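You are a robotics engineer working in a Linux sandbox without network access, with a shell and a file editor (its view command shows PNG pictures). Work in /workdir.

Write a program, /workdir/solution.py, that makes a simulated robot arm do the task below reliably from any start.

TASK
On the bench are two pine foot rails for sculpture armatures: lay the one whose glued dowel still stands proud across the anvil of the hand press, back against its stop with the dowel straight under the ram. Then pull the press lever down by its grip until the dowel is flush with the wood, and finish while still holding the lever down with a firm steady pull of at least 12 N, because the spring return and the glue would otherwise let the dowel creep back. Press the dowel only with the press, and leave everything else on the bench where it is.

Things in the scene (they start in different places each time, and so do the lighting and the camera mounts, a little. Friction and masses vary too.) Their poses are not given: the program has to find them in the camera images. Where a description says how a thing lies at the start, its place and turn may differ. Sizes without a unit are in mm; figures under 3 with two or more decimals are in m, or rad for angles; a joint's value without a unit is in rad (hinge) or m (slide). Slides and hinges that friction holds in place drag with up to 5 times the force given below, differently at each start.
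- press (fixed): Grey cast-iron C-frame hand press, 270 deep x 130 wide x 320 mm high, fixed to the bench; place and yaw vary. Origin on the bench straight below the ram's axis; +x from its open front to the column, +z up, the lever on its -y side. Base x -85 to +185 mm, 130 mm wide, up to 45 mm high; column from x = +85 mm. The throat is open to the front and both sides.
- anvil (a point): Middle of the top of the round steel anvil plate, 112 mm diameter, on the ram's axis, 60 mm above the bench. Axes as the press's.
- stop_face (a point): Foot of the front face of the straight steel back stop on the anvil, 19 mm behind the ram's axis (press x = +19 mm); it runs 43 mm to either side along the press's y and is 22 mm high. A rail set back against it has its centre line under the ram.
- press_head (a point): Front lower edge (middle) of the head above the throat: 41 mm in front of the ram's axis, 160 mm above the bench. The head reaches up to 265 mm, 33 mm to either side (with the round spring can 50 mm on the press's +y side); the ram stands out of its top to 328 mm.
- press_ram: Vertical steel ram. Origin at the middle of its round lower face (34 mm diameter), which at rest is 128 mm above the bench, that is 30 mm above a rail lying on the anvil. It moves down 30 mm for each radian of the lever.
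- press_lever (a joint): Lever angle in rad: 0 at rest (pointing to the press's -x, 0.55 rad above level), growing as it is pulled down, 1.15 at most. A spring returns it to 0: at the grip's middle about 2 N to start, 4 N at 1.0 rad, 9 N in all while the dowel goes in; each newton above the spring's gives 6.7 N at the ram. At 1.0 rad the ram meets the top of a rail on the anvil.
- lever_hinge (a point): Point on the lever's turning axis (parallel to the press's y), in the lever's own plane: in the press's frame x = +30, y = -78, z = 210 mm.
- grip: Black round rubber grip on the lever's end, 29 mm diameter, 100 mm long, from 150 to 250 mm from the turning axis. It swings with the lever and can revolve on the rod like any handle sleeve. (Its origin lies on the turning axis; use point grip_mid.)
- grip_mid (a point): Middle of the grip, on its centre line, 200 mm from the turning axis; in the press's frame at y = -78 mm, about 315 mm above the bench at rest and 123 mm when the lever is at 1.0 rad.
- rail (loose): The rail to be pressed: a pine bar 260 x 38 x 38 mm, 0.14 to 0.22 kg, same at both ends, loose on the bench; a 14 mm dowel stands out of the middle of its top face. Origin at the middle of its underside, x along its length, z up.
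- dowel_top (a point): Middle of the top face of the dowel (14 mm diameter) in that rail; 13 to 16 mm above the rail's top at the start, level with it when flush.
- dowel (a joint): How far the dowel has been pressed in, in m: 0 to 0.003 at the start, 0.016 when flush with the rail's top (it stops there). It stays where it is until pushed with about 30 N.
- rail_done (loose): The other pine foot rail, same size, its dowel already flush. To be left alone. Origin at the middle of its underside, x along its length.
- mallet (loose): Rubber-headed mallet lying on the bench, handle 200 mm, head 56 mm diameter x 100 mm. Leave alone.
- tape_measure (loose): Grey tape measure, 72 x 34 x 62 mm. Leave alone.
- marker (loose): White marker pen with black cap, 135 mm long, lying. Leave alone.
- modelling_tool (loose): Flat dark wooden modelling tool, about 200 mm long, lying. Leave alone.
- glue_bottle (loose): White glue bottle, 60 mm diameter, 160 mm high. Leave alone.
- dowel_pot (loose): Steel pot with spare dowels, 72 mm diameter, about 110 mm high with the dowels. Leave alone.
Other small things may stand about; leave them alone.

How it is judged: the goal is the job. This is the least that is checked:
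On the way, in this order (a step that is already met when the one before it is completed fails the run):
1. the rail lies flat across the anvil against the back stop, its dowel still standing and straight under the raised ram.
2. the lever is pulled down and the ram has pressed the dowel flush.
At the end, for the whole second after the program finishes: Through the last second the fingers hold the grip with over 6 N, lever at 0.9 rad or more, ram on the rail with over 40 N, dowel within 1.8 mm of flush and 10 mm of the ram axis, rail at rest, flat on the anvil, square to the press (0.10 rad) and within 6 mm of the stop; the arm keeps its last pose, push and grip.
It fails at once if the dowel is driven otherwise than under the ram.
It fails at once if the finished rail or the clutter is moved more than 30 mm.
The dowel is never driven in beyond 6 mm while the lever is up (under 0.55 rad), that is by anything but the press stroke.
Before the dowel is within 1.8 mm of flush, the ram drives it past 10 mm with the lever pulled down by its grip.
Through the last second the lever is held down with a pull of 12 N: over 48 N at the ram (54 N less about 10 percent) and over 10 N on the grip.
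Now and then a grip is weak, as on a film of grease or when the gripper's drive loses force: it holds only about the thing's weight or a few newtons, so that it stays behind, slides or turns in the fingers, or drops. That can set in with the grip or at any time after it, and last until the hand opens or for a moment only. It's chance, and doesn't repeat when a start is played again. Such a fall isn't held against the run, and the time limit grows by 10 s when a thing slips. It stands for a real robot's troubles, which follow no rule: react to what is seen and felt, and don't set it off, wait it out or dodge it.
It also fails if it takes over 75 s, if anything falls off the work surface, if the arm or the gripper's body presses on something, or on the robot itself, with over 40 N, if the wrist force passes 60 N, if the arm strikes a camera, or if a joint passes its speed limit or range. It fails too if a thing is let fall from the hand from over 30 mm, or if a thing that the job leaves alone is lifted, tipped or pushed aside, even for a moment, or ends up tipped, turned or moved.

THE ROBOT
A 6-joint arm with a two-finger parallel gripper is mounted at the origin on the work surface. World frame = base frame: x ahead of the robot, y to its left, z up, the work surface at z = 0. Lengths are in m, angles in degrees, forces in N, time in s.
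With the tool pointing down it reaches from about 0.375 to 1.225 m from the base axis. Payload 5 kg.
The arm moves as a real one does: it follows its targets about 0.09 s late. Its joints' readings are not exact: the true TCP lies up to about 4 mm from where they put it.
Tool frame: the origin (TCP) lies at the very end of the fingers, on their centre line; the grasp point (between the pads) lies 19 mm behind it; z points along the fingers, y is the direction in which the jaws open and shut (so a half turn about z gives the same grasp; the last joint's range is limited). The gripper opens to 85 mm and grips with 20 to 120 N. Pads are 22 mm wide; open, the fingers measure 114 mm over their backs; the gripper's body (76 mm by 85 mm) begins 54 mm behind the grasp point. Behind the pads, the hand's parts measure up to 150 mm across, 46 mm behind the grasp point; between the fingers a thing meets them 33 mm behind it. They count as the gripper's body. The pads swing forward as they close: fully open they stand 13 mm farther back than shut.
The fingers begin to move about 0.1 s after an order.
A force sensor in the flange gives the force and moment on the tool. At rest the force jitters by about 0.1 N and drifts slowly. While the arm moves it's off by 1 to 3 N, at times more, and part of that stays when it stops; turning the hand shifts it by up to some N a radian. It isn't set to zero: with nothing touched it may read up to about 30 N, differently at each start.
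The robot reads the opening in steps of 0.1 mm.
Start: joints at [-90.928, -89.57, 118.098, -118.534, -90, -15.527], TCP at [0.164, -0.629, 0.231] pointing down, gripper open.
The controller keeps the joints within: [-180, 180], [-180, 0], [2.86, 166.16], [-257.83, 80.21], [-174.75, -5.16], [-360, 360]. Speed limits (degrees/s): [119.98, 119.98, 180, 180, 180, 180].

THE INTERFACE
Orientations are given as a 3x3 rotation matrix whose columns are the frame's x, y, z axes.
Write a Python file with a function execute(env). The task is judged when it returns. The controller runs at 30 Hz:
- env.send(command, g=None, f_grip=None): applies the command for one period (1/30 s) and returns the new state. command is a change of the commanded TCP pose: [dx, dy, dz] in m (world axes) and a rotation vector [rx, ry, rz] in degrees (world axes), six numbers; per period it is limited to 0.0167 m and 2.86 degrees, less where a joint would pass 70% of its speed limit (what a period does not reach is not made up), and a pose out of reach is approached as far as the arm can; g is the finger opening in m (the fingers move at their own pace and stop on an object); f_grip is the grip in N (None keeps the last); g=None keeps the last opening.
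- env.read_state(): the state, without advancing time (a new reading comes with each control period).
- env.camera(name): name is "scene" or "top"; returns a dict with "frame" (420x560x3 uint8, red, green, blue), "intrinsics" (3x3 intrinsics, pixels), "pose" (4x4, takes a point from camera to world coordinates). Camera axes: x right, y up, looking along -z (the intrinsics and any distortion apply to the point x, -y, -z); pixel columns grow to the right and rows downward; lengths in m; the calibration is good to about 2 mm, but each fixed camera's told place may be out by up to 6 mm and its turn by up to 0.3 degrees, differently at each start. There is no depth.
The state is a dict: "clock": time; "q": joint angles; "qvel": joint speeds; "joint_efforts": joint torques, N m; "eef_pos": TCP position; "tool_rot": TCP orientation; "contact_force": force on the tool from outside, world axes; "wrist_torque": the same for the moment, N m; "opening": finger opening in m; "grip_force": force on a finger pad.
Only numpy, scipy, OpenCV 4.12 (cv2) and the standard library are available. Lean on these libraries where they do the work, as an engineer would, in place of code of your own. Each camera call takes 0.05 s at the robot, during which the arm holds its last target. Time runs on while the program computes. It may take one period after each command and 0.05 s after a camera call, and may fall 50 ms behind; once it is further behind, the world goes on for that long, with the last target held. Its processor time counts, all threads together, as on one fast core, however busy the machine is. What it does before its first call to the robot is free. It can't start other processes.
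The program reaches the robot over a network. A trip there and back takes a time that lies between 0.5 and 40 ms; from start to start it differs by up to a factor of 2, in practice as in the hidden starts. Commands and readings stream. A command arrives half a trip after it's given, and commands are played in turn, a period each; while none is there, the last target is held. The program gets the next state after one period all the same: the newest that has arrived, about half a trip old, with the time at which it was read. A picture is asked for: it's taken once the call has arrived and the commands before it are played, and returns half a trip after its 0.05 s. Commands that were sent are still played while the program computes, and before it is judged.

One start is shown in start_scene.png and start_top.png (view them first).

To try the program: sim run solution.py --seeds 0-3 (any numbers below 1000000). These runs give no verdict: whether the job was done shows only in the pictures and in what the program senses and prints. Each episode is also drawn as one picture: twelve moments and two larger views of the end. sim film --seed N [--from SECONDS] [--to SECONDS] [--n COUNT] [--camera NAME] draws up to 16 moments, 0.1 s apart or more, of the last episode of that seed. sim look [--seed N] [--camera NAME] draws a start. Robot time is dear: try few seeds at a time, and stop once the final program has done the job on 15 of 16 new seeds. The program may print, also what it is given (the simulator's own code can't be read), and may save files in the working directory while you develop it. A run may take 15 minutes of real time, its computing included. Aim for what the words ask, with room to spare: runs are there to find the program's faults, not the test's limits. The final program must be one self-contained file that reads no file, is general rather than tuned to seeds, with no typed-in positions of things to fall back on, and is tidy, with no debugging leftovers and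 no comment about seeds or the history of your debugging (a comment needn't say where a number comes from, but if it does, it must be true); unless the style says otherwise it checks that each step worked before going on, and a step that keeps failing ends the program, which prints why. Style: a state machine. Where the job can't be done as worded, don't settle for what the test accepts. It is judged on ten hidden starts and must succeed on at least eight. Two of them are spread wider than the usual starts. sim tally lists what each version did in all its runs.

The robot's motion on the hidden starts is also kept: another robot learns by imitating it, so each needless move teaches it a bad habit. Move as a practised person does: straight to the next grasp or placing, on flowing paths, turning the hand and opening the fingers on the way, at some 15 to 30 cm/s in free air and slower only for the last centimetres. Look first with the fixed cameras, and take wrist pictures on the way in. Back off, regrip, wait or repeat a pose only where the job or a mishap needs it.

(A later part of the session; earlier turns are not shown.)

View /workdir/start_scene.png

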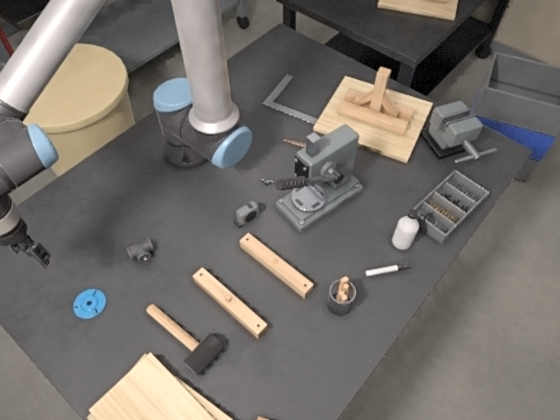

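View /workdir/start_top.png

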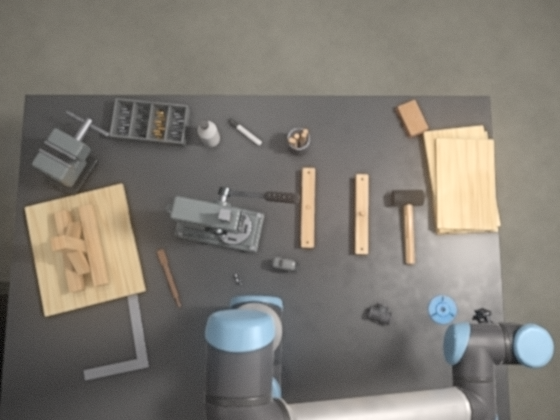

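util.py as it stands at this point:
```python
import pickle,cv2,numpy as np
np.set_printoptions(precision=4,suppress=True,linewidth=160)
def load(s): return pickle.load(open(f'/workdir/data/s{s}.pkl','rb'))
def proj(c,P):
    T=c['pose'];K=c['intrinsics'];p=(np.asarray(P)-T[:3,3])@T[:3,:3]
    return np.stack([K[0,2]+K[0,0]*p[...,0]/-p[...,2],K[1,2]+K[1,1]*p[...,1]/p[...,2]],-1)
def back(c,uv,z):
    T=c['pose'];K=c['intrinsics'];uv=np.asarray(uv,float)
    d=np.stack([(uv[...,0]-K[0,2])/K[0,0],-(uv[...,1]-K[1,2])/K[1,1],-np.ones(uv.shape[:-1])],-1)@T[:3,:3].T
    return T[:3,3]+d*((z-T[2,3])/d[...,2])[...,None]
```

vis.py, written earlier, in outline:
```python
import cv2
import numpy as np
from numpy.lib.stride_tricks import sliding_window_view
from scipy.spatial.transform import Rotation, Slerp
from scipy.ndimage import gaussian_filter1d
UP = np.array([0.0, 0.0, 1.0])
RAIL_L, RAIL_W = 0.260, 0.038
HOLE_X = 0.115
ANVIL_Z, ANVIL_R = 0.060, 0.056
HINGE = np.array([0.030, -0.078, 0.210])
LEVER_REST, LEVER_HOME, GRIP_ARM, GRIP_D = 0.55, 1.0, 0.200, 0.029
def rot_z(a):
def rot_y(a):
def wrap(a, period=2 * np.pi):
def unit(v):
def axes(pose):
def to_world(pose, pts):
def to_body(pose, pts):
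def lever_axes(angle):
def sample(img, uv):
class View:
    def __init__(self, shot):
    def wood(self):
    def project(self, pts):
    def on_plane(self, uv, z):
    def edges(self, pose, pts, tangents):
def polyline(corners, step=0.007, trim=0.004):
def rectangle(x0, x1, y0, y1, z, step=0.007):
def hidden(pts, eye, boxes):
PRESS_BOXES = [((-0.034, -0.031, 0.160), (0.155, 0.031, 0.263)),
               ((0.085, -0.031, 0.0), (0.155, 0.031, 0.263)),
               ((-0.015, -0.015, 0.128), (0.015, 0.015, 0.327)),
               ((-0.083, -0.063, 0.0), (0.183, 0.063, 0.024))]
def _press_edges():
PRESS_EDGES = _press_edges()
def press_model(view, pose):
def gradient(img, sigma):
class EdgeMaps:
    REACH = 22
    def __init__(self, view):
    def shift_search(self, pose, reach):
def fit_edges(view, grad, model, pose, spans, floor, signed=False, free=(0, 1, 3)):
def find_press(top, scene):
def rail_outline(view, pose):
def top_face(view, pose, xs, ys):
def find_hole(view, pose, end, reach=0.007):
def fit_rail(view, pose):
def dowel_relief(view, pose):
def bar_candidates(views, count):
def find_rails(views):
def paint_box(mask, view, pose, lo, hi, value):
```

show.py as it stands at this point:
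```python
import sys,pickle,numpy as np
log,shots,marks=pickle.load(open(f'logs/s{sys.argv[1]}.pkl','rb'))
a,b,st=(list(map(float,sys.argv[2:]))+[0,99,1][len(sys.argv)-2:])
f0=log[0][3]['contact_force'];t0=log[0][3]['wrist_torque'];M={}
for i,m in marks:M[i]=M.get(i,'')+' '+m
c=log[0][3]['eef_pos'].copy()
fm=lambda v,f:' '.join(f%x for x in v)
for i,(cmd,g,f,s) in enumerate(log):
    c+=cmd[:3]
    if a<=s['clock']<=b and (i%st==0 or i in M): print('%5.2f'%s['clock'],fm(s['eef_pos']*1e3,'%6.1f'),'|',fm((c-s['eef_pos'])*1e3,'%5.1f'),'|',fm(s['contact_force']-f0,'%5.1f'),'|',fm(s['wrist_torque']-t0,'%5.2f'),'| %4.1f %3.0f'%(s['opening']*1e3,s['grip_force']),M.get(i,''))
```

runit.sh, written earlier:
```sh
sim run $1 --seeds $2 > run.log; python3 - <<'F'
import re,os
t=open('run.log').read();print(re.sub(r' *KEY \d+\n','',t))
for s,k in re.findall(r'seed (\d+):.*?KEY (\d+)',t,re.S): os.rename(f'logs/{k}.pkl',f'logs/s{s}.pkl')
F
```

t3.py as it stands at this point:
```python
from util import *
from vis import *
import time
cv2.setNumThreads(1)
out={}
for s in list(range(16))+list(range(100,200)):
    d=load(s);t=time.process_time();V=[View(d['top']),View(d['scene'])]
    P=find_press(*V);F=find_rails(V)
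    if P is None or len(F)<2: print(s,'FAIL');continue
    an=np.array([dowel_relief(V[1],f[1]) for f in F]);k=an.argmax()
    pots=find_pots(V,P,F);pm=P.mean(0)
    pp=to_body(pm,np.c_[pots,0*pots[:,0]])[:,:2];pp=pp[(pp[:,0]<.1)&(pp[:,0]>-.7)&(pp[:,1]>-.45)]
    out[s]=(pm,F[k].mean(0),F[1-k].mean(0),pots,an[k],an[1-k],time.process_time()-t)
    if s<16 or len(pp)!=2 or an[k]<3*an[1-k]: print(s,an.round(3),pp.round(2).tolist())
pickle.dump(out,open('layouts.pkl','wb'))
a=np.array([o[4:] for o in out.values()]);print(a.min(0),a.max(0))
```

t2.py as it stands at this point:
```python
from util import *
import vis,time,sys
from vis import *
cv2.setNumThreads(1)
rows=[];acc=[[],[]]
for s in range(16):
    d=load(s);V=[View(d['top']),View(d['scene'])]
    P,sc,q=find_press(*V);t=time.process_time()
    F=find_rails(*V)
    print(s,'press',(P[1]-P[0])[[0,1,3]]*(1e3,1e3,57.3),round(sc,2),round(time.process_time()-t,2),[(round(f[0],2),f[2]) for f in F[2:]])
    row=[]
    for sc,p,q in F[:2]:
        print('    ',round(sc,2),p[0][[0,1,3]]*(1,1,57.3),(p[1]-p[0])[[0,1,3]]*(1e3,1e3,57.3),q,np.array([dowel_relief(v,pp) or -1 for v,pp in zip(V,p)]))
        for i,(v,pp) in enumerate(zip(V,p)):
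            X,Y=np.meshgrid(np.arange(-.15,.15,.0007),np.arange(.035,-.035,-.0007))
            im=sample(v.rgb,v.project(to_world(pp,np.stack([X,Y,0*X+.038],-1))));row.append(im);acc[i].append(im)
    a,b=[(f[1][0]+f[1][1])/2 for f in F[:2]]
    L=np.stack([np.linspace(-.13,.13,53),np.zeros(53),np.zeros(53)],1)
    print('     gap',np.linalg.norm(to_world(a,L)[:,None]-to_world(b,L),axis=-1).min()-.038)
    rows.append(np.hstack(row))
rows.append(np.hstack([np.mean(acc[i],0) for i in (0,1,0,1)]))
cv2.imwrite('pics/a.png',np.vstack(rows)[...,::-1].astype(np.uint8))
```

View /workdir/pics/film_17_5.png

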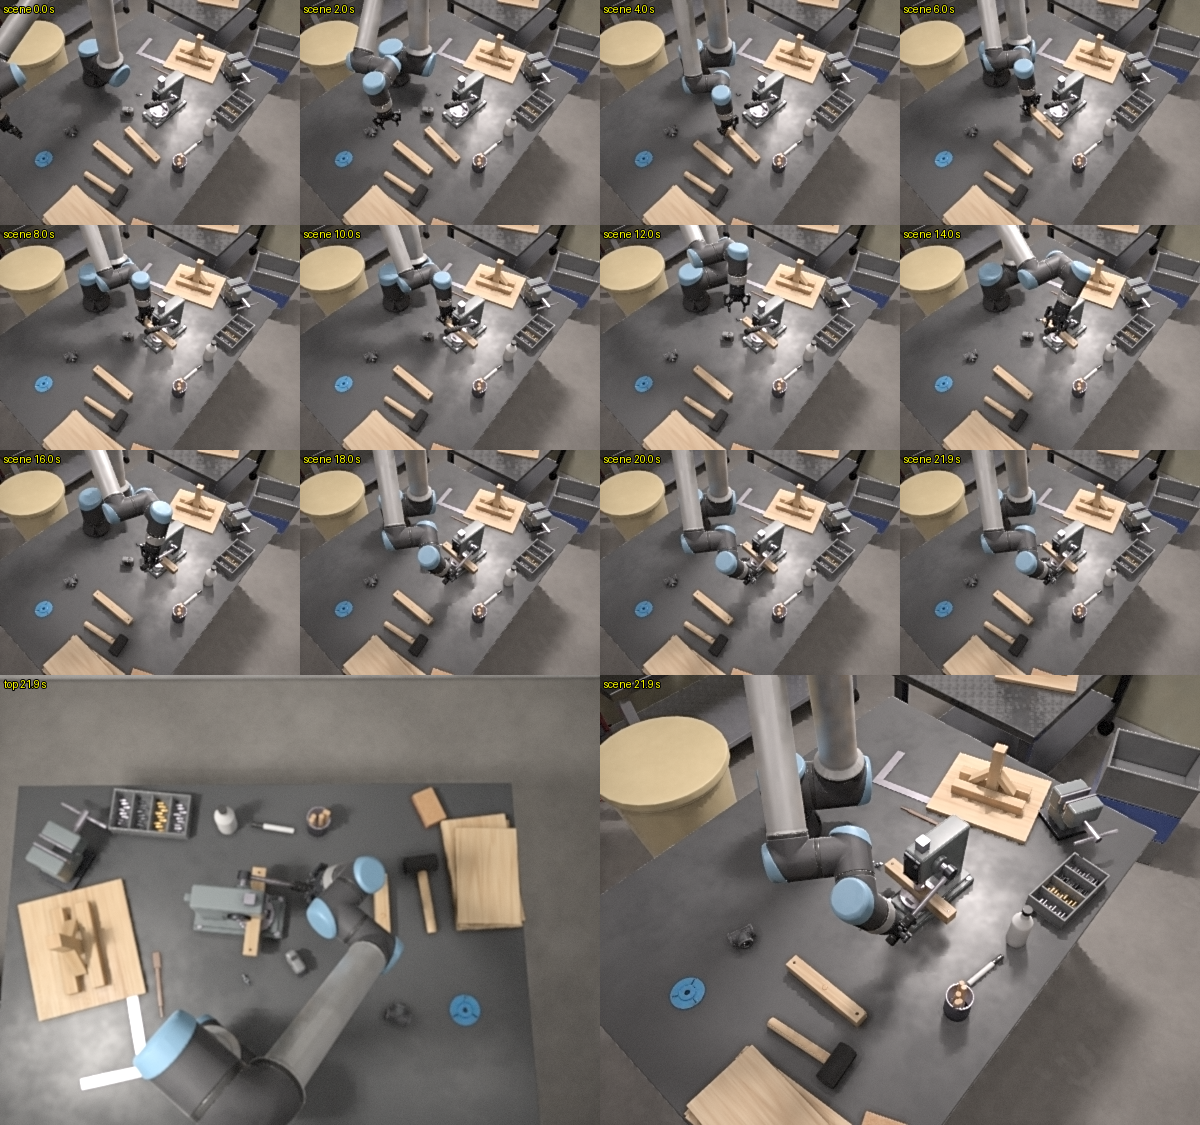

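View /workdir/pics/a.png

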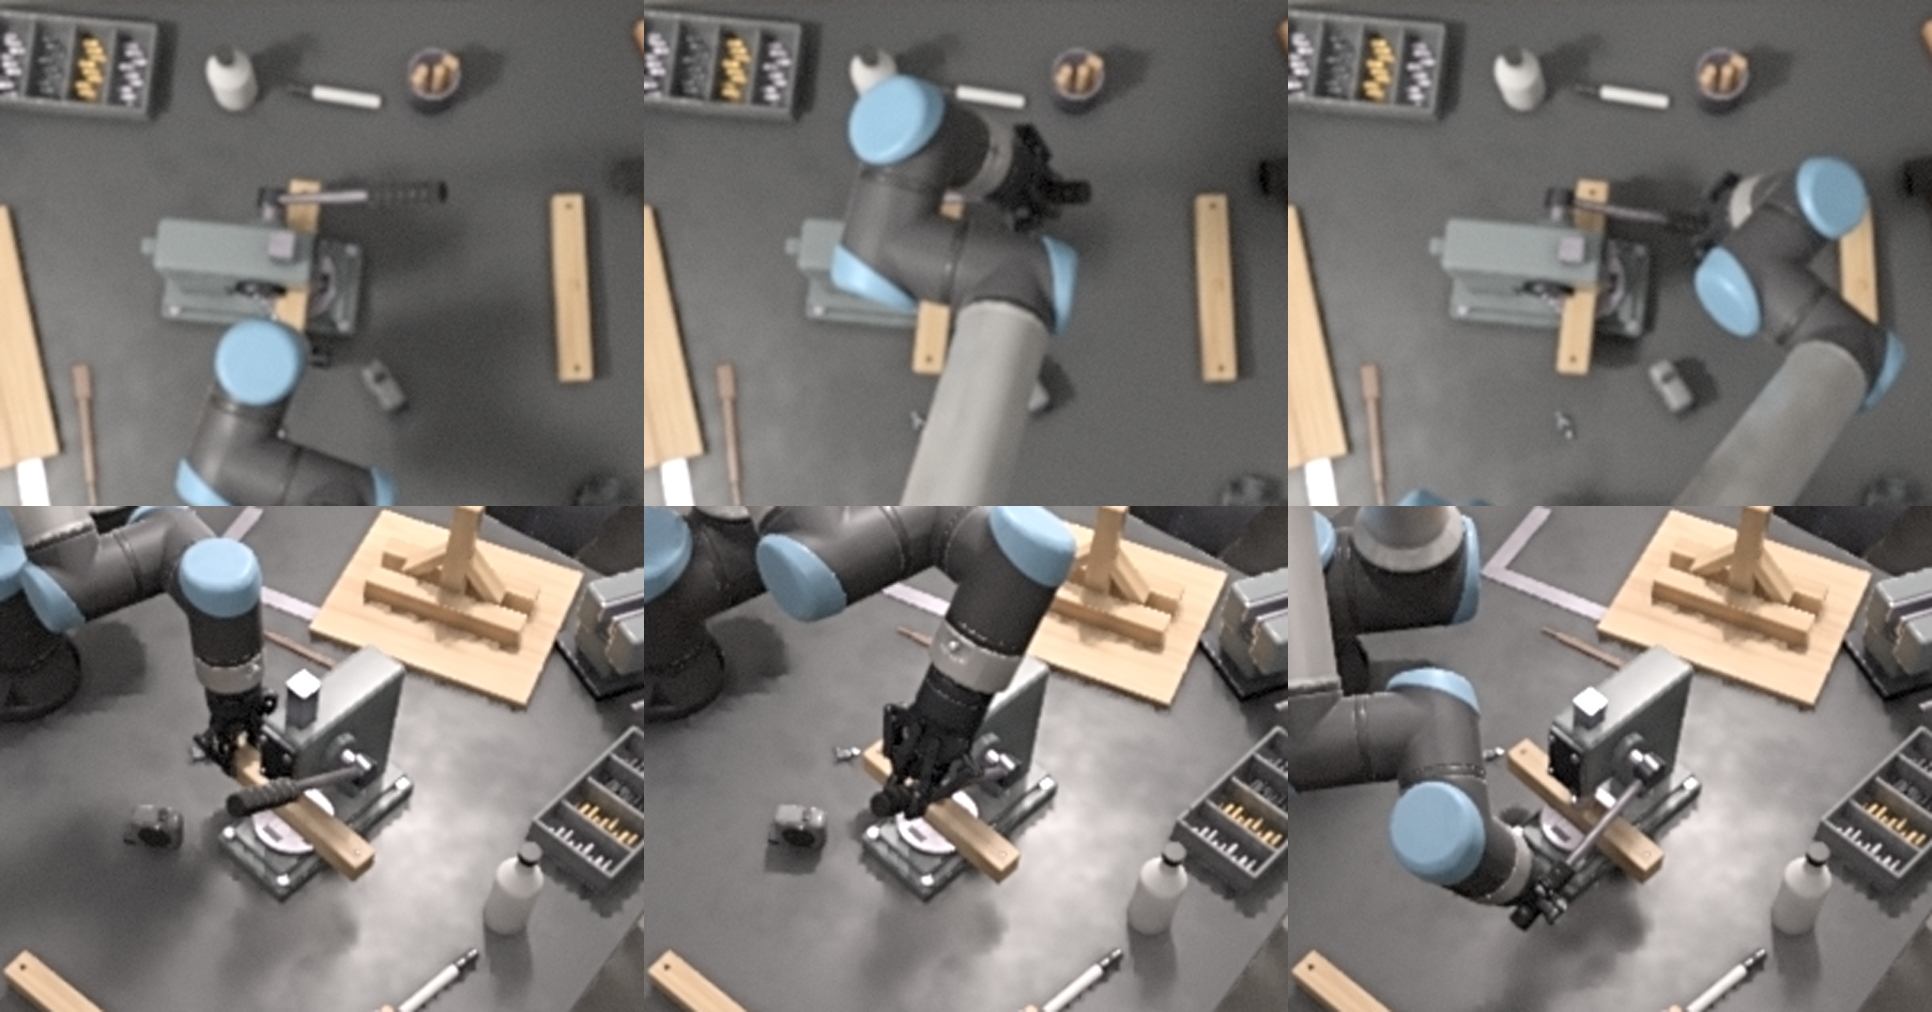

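```bash
cd /workdir; sed -n '1,/^def execute/p' ctl0.py | head -n -1 > x.py; cat >> x.py <<'E'
def execute(env):
    env.camera('top');a=Arm(env)
    r=Rotation.from_matrix([[1,0,0],[0,-1,0],[0,0,-1.]]);d=unit(np.array([.34,-.17,0]))
    a.go([(d*.37+UP*.12,r,.3),(d*.37+UP*.015,r,.15)],g=.04)
    for k in range(110):
        a.step(a.pos-d*.001)
        e=np.linalg.norm(a.pos-a.state['eef_pos'])
        if k%6==0 or e>.0045: print(round(np.hypot(*a.state['eef_pos'][:2]),3),round(e*1e3,1),a.state['q'].round(0),a.state['joint_efforts'].round(1))
        if e>.0045:break
E
cat vis.py x.py logwrap.py > dev.py; bash runit.sh dev.py 13
python3 - <<'E'
from util import *
from vis import *
log,shots,marks=pickle.load(open('logs/s5.pkl','rb'))
S=[l[3] for l in log];t=np.array([s['clock'] for s in S]);P=np.array([s['eef_pos'] for s in S]);T=np.array([s['wrist_torque'] for s in S]);R=np.array([s['tool_rot'] for s in S])
m=(t>5.0)&(t<8.5);A=np.zeros_like(P);A[2:]=(P[2:]-2*P[1:-1]+P[:-2])*900
tau=np.einsum('ni,ni->n',T,R[:,:,1]);Al=np.einsum('nij,ni->nj',R,A)
for sh in (0,1):
    X=np.c_[np.roll(Al,-sh,0)[:,[0,2]],np.ones(len(t))][m];c=np.linalg.lstsq(X,tau[m],rcond=None)[0];print(c,tau[m].std(),(tau[m]-X@c).std())
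# end bias of the silhouette fit for several warmth measures
for name,fn in (('diff',lambda v:v.warmth),('c60',lambda v:v.warmth*350/(v.rgb[...,0]+v.rgb[...,2]+60)),('c0',lambda v:v.warmth*350/(v.rgb[...,0]+v.rgb[...,2]+10))):
    E=[]
    for s in range(16):
        d=load(s);V=[View(d['top']),View(d['scene'])]
        for f in find_rails(V):
            E.append([to_body(p,fit_edges(v,gradient(fn(v),.7),rail_outline,p,(3,2,1.5),4.,True)[0][:3])[:2] for v,p in zip(V,f)])
    print(name,np.mean(E,0).ravel()*1e3,np.std(E,0).ravel()*1e3)
E
```

```text
seed 13: ran (4.48 s)
  peaks (forces smoothed over 0.04 s; joint_speed as a share of its limit): {'wrist_N': 27.76, 'joint_speed': 0.29}
  printed:
    0.372 2.8 [ -55. -100.  157. -147.  -90.  -55.] [  0.6  -4.1 -15.5  -1.4  -0.7   0. ]
    0.37 4.6 [ -55. -100.  157. -147.  -90.  -55.] [ -0.5  -4.7 -14.4  -1.4  -1.   -0.2]
seed 13 drawn, picture: /workdir/pics/film_18_13.png
1 run

[-0.2704  0.0041 -0.3946] 0.054377362035106354 0.020673405231224604
[-0.2722  0.0121 -0.395 ] 0.054377362035106354 0.018416921852384662
diff [ 1.2833 -0.2802 -2.1693  1.4553] [0.7907 0.851  1.2071 0.797 ]
c60 [-5.7492  4.8565  1.3891 -1.2948] [3.9933 3.6056 2.8915 2.438 ]
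c0 [-5.6532  5.4753  2.4448 -2.2007] [4.8291 3.7513 2.4692 2.303 ]
```

View /workdir/pics/film_18_13.png

```bash
cd /workdir; python3 show.py 13 2.2 9 2
```

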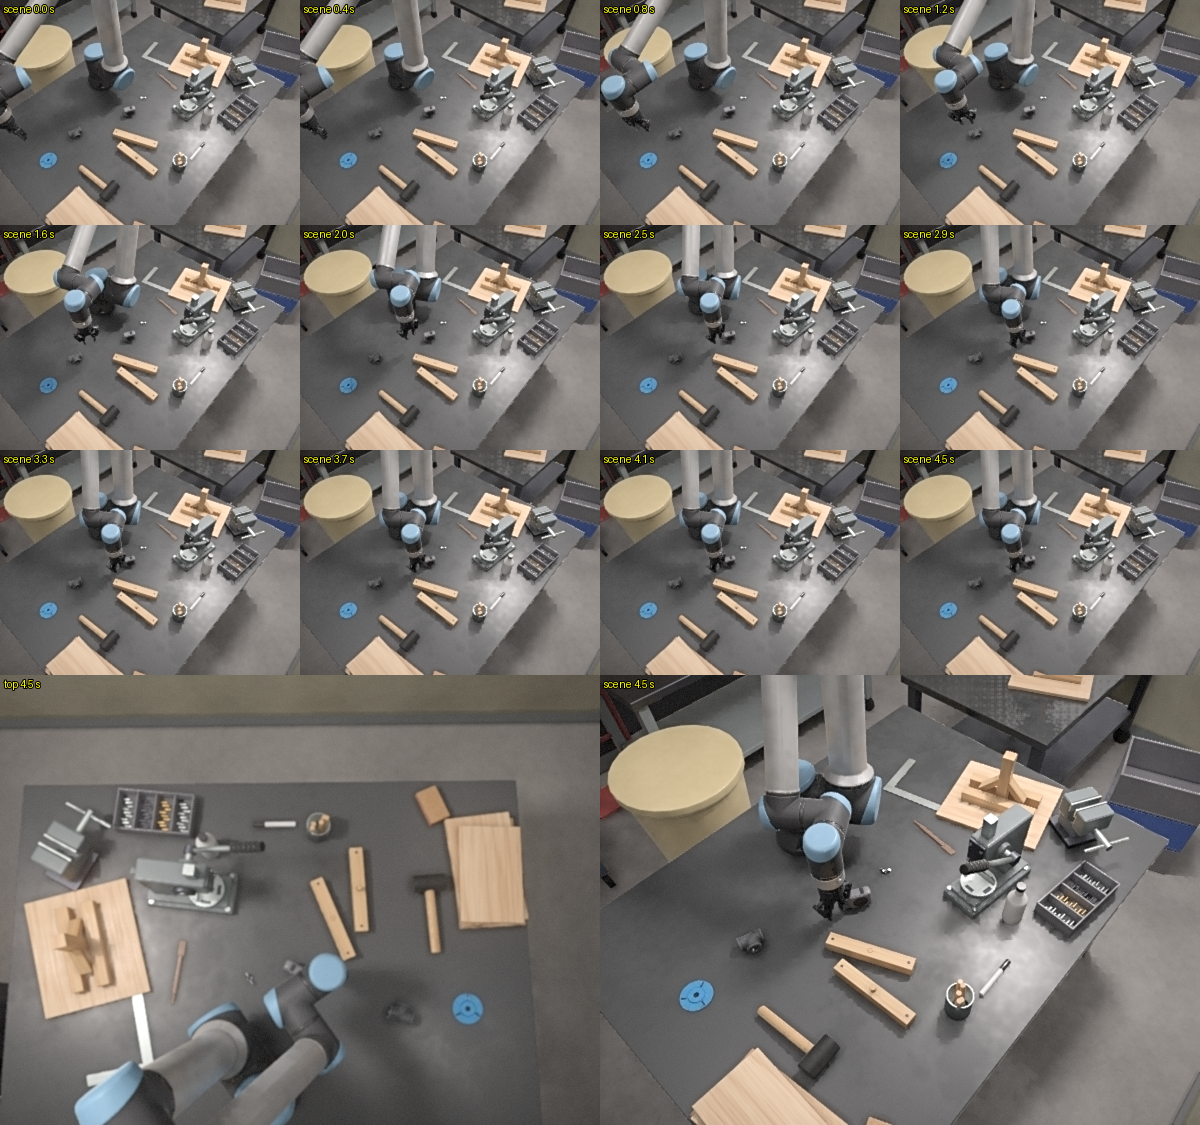

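```text
 2.23  330.0 -168.4  104.2 |   0.9   2.8 -14.1 |   2.2  -2.3   1.1 |  0.00  0.06 -0.33 | 40.0   0 
 2.29  330.8 -166.3   94.8 |   0.2   0.9 -14.7 |   1.8  -2.7   0.7 | -0.07  0.09 -0.33 | 40.0   0 
 2.36  331.0 -165.6   85.0 |  -0.0   0.2 -14.9 |   1.4  -2.7  -0.2 | -0.11  0.10 -0.32 | 40.0   0 
 2.42  331.1 -165.5   75.0 |  -0.1   0.1 -14.9 |   1.5  -2.9   0.4 | -0.14  0.10 -0.33 | 40.0   0 
 2.49  331.1 -165.5   65.0 |  -0.1   0.1 -14.9 |   2.1  -2.2   1.1 | -0.14  0.13 -0.34 | 40.0   0 
 2.56  331.0 -165.5   55.0 |  -0.1   0.1 -14.7 |   1.5  -2.1   0.4 | -0.14  0.10 -0.34 | 40.0   0 
 2.62  331.0 -165.5   45.2 |  -0.1   0.1 -13.9 |   2.0  -2.8   0.2 | -0.14  0.12 -0.33 | 40.0   0 
 2.69  331.0 -165.5   35.8 |  -0.0   0.1 -12.0 |   2.6  -2.8   0.2 | -0.13  0.11 -0.35 | 40.0   0 
 2.76  330.9 -165.4   27.5 |   0.1  -0.0  -8.8 |   1.8  -2.6  -0.4 | -0.14  0.11 -0.34 | 40.0   0 
 2.83  330.9 -165.4   21.4 |   0.1  -0.0  -5.3 |   1.4  -2.4  -0.4 | -0.15  0.10 -0.32 | 40.0   0 
 2.89  330.8 -165.3   17.6 |   0.1  -0.1  -2.3 |   1.8  -2.3   0.1 | -0.13  0.10 -0.33 | 40.0   0 
 2.96  331.4 -166.0   16.3 |  -0.4   0.5  -1.2 |   1.7  -3.6  25.5 |  0.78 -0.02 -0.33 | 40.0   2 
 3.02  331.9 -166.6   16.1 |  -0.9   1.2  -1.1 |   1.3  -3.4  27.8 |  0.90 -0.06 -0.33 | 40.0   3 
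 3.09  332.0 -166.9   16.1 |  -2.8   2.3  -1.1 |   1.7  -3.6  26.9 |  0.86 -0.13 -0.34 | 40.0   3 
 3.16  331.0 -166.4   16.1 |  -3.6   2.7  -1.1 |   2.4  -3.2  28.7 |  0.99 -0.39 -0.38 | 40.0   3
```

```bash
cd /workdir; sed -i 's/np.array(\[.34,-.17,0\])/np.array([.29,-.22,0])/' dev.py; bash runit.sh dev.py 8
python3 t3.py >/dev/null; python3 - <<'E'
from util import *
from vis import *
L=pickle.load(open('layouts.pkl','rb'));T=[]
for s,o in L.items():
    v=View(load(s)['top']);X,Y=np.meshgrid(np.arange(0.0,-.2,-.0014),np.arange(.11,-.11,-.0014),indexing='ij')
    im=sample(v.rgb,v.project(to_world(o[1],np.stack([X,Y,0*X+.045],-1))))
    im=np.clip((im-30)*1.6,0,255).astype(np.uint8)[...,::-1].copy()
    cv2.rectangle(im,(int((.11-.047)/.0014),int(.085/.0014)),(int((.11+.047)/.0014),int(.115/.0014)),(0,0,255),1)
    cv2.putText(im,str(s),(2,12),0,.4,(0,255,0));T.append(im)
T+=[0*im]*4
cv2.imwrite('pics/a.png',np.vstack([np.hstack(T[i:i+12]) for i in range(0,120,12)]))
E
```

View /workdir/pics/a.png

```text
seed 8: stopped at 6.12 s: the arm or the gripper's body pressed on something with over 40 N (6.12 s)
  peaks (forces smoothed over 0.04 s; joint_speed as a share of its limit): {'wrist_N': 3.28, 'joint_speed': 0.23}
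  printed:
    0.37 0.9 [ -65. -100.  157. -147.  -90.  -65.] [  0.1 -12.  -27.1  -4.    0.   -0. ]
    0.366 3.0 [ -66. -100.  157. -147.  -90.  -66.] [  0.   -9.9 -27.   -4.1   0.   -0. ]
    0.36 3.0 [ -66. -101.  158. -147.  -90.  -66.] [  0.1  -8.3 -27.3  -4.1   0.    0. ]
    0.354 2.9 [ -67. -102.  158. -146.  -90.  -67.] [  0.1  -7.  -27.5  -4.1   0.    0. ]
    0.348 3.0 [ -67. -103.  159. -146.  -90.  -67.] [  0.1  -5.6 -27.8  -4.1  -0.    0. ]
    0.342 2.9 [ -68. -104.  160. -146.  -90.  -68.] [  0.1  -4.2 -28.1  -4.1   0.    0. ]
    0.336 3.0 [ -68. -105.  160. -145.  -90.  -68.] [  0.1  -2.7 -28.4  -4.1   0.    0. ]
    0.33 2.9 [ -69. -106.  161. -144.  -90.  -69.] [  0.2  -1.2 -28.7  -4.1   0.    0. ]
    0.324 3.0 [ -70. -107.  161. -144.  -90.  -70.] [  0.1   0.3 -29.1  -4.1   0.    0. ]
    0.318 3.0 [ -70. -109.  162. -143.  -90.  -70.] [  0.2   1.9 -29.5  -4.1   0.    0. ]
    0.312 3.0 [ -71. -110.  162. -142.  -90.  -71.] [  0.2   3.6 -30.   -4.1  -0.    0. ]
    0.306 3.0 [ -72. -111.  163. -141.  -90.  -72.] [  0.2   5.3 -30.5  -4.1   0.    0. ]
    0.3 3.0 [ -73. -113.  163. -141.  -90.  -73.] [  0.2   7.1 -31.1  -4.1   0.    0. ]
    0.294 3.0 [ -73. -115.  164. -139.  -90.  -73.] [  0.2   8.9 -31.6  -4.1   0.    0. ]
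    0.288 3.0 [ -74. -116.  164. -138.  -90.  -74.] [  0.2  10.9 -32.3  -4.1   0.    0. ]
    0.282 3.0 [ -75. -118.  165. -137.  -90.  -75.] [  0.2  12.9 -33.   -4.1   0.    0. ]
    0.276 3.1 [ -76. -120.  165. -135.  -90.  -76.] [ -0.7  14.7 -19.9  -3.7  -0.    0. ]
seed 8 drawn, picture: /workdir/pics/film_19_8.png
1 run

Traceback (most recent call last):
  File "/workdir/t3.py", line 12, in <module>
    pp=to_body(pm,np.c_[pots,0*pots[:,0]])[:,:2];pp=pp[(pp[:,0]<.1)&(pp[:,0]>-.7)&(pp[:,1]>-.45)]
       ~~~~~~~^^^^^^^^^^^^^^^^^^^^^^^^^^^^
  File "/workdir/vis.py", line 46, in to_body
    return (np.asarray(pts, float) - pose[:3]) @ axes(pose)
            ~~~~~~~~~~~~~~~~~~~~~~~^~~~~~~~~~
ValueError: operands could not be broadcast together with shapes (2,4) (3,)
```

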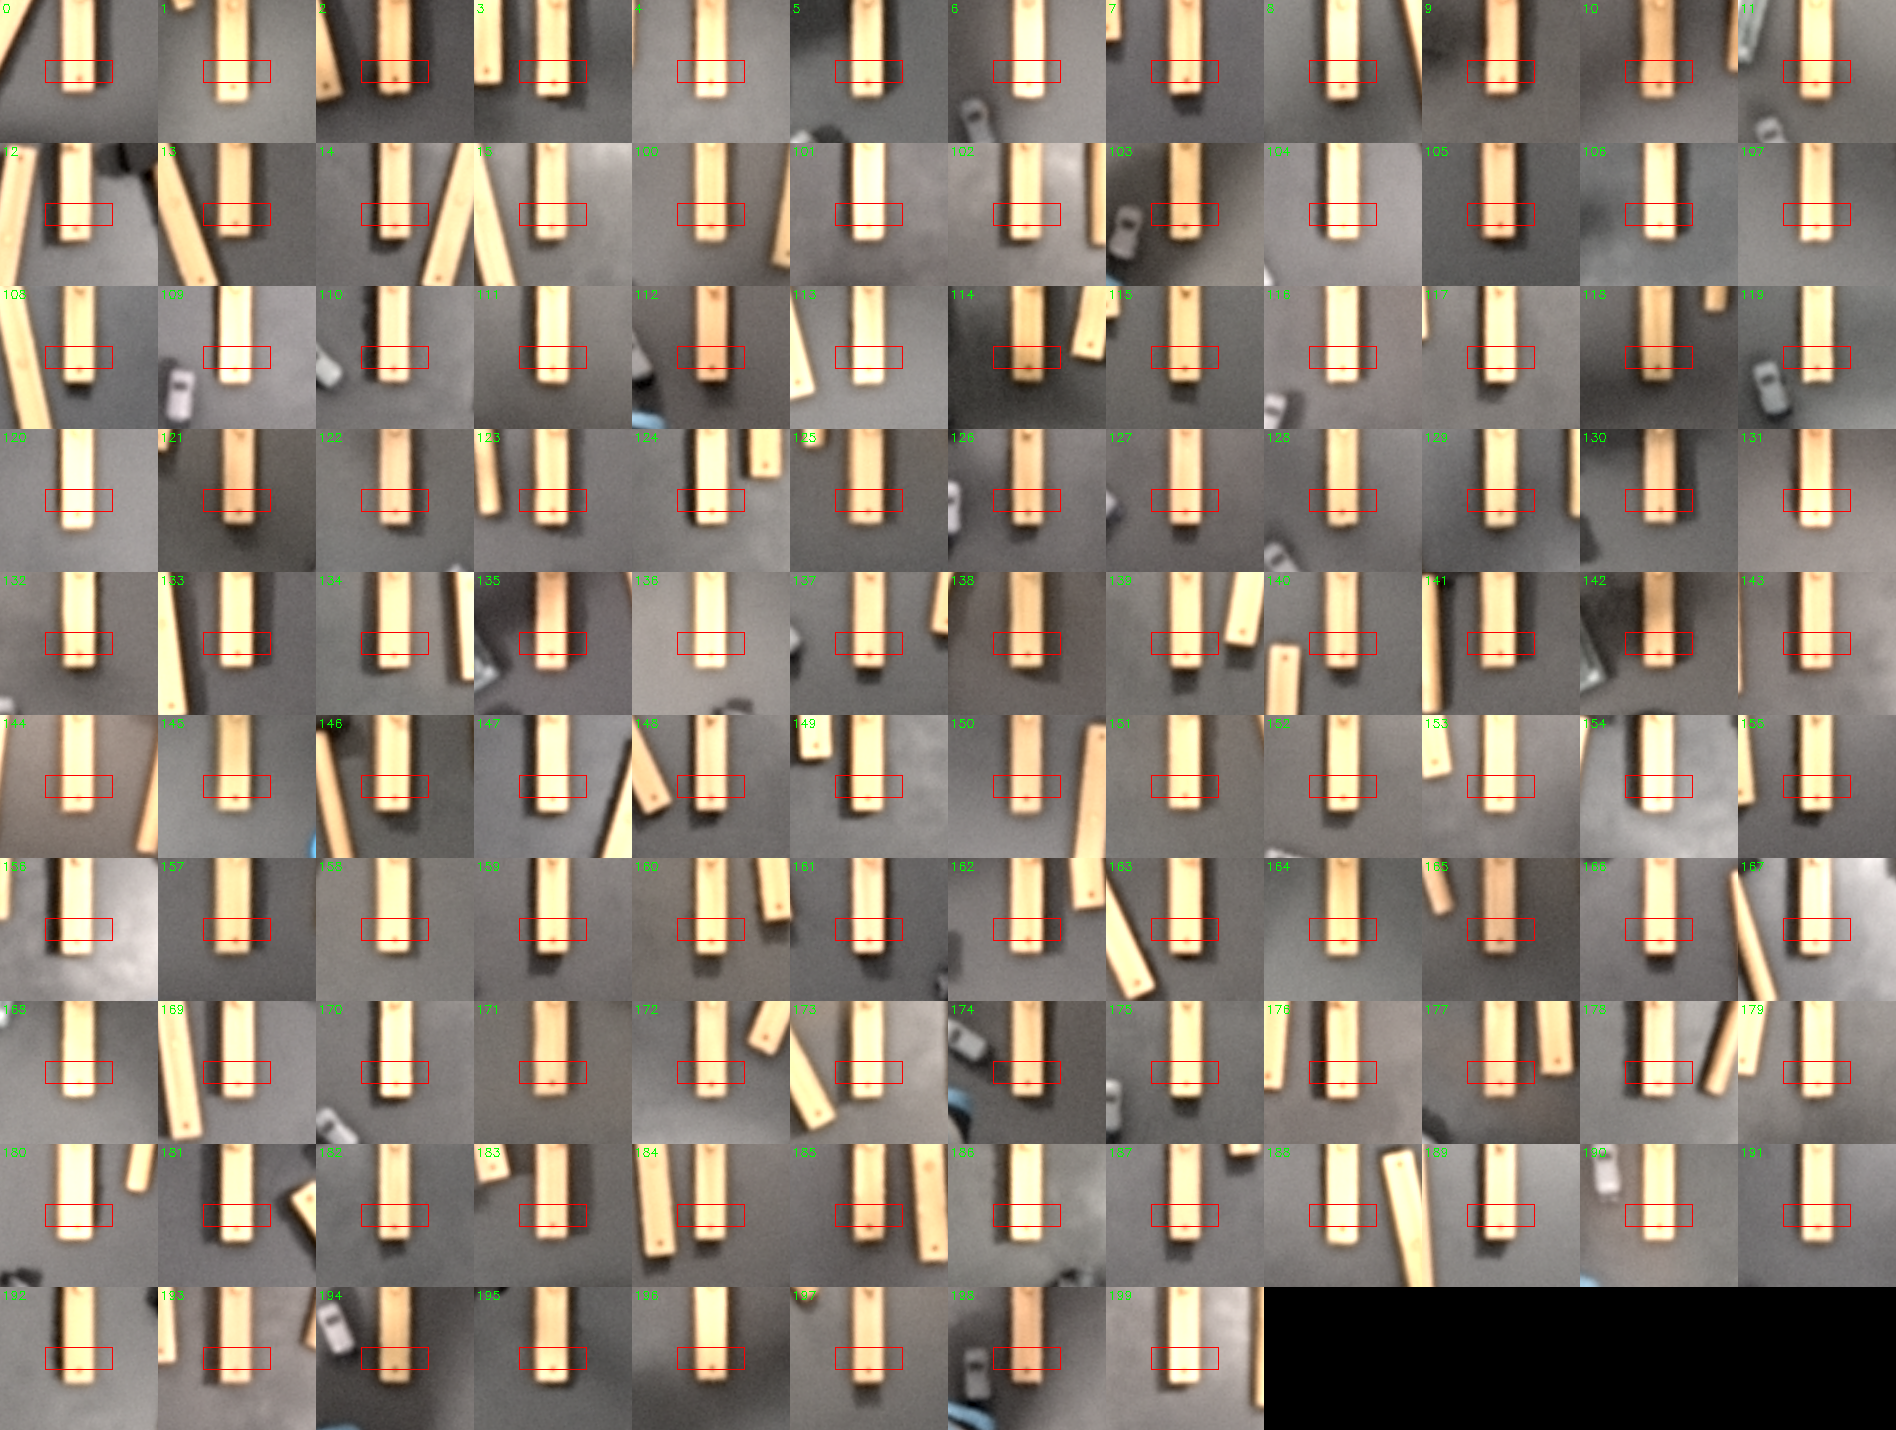

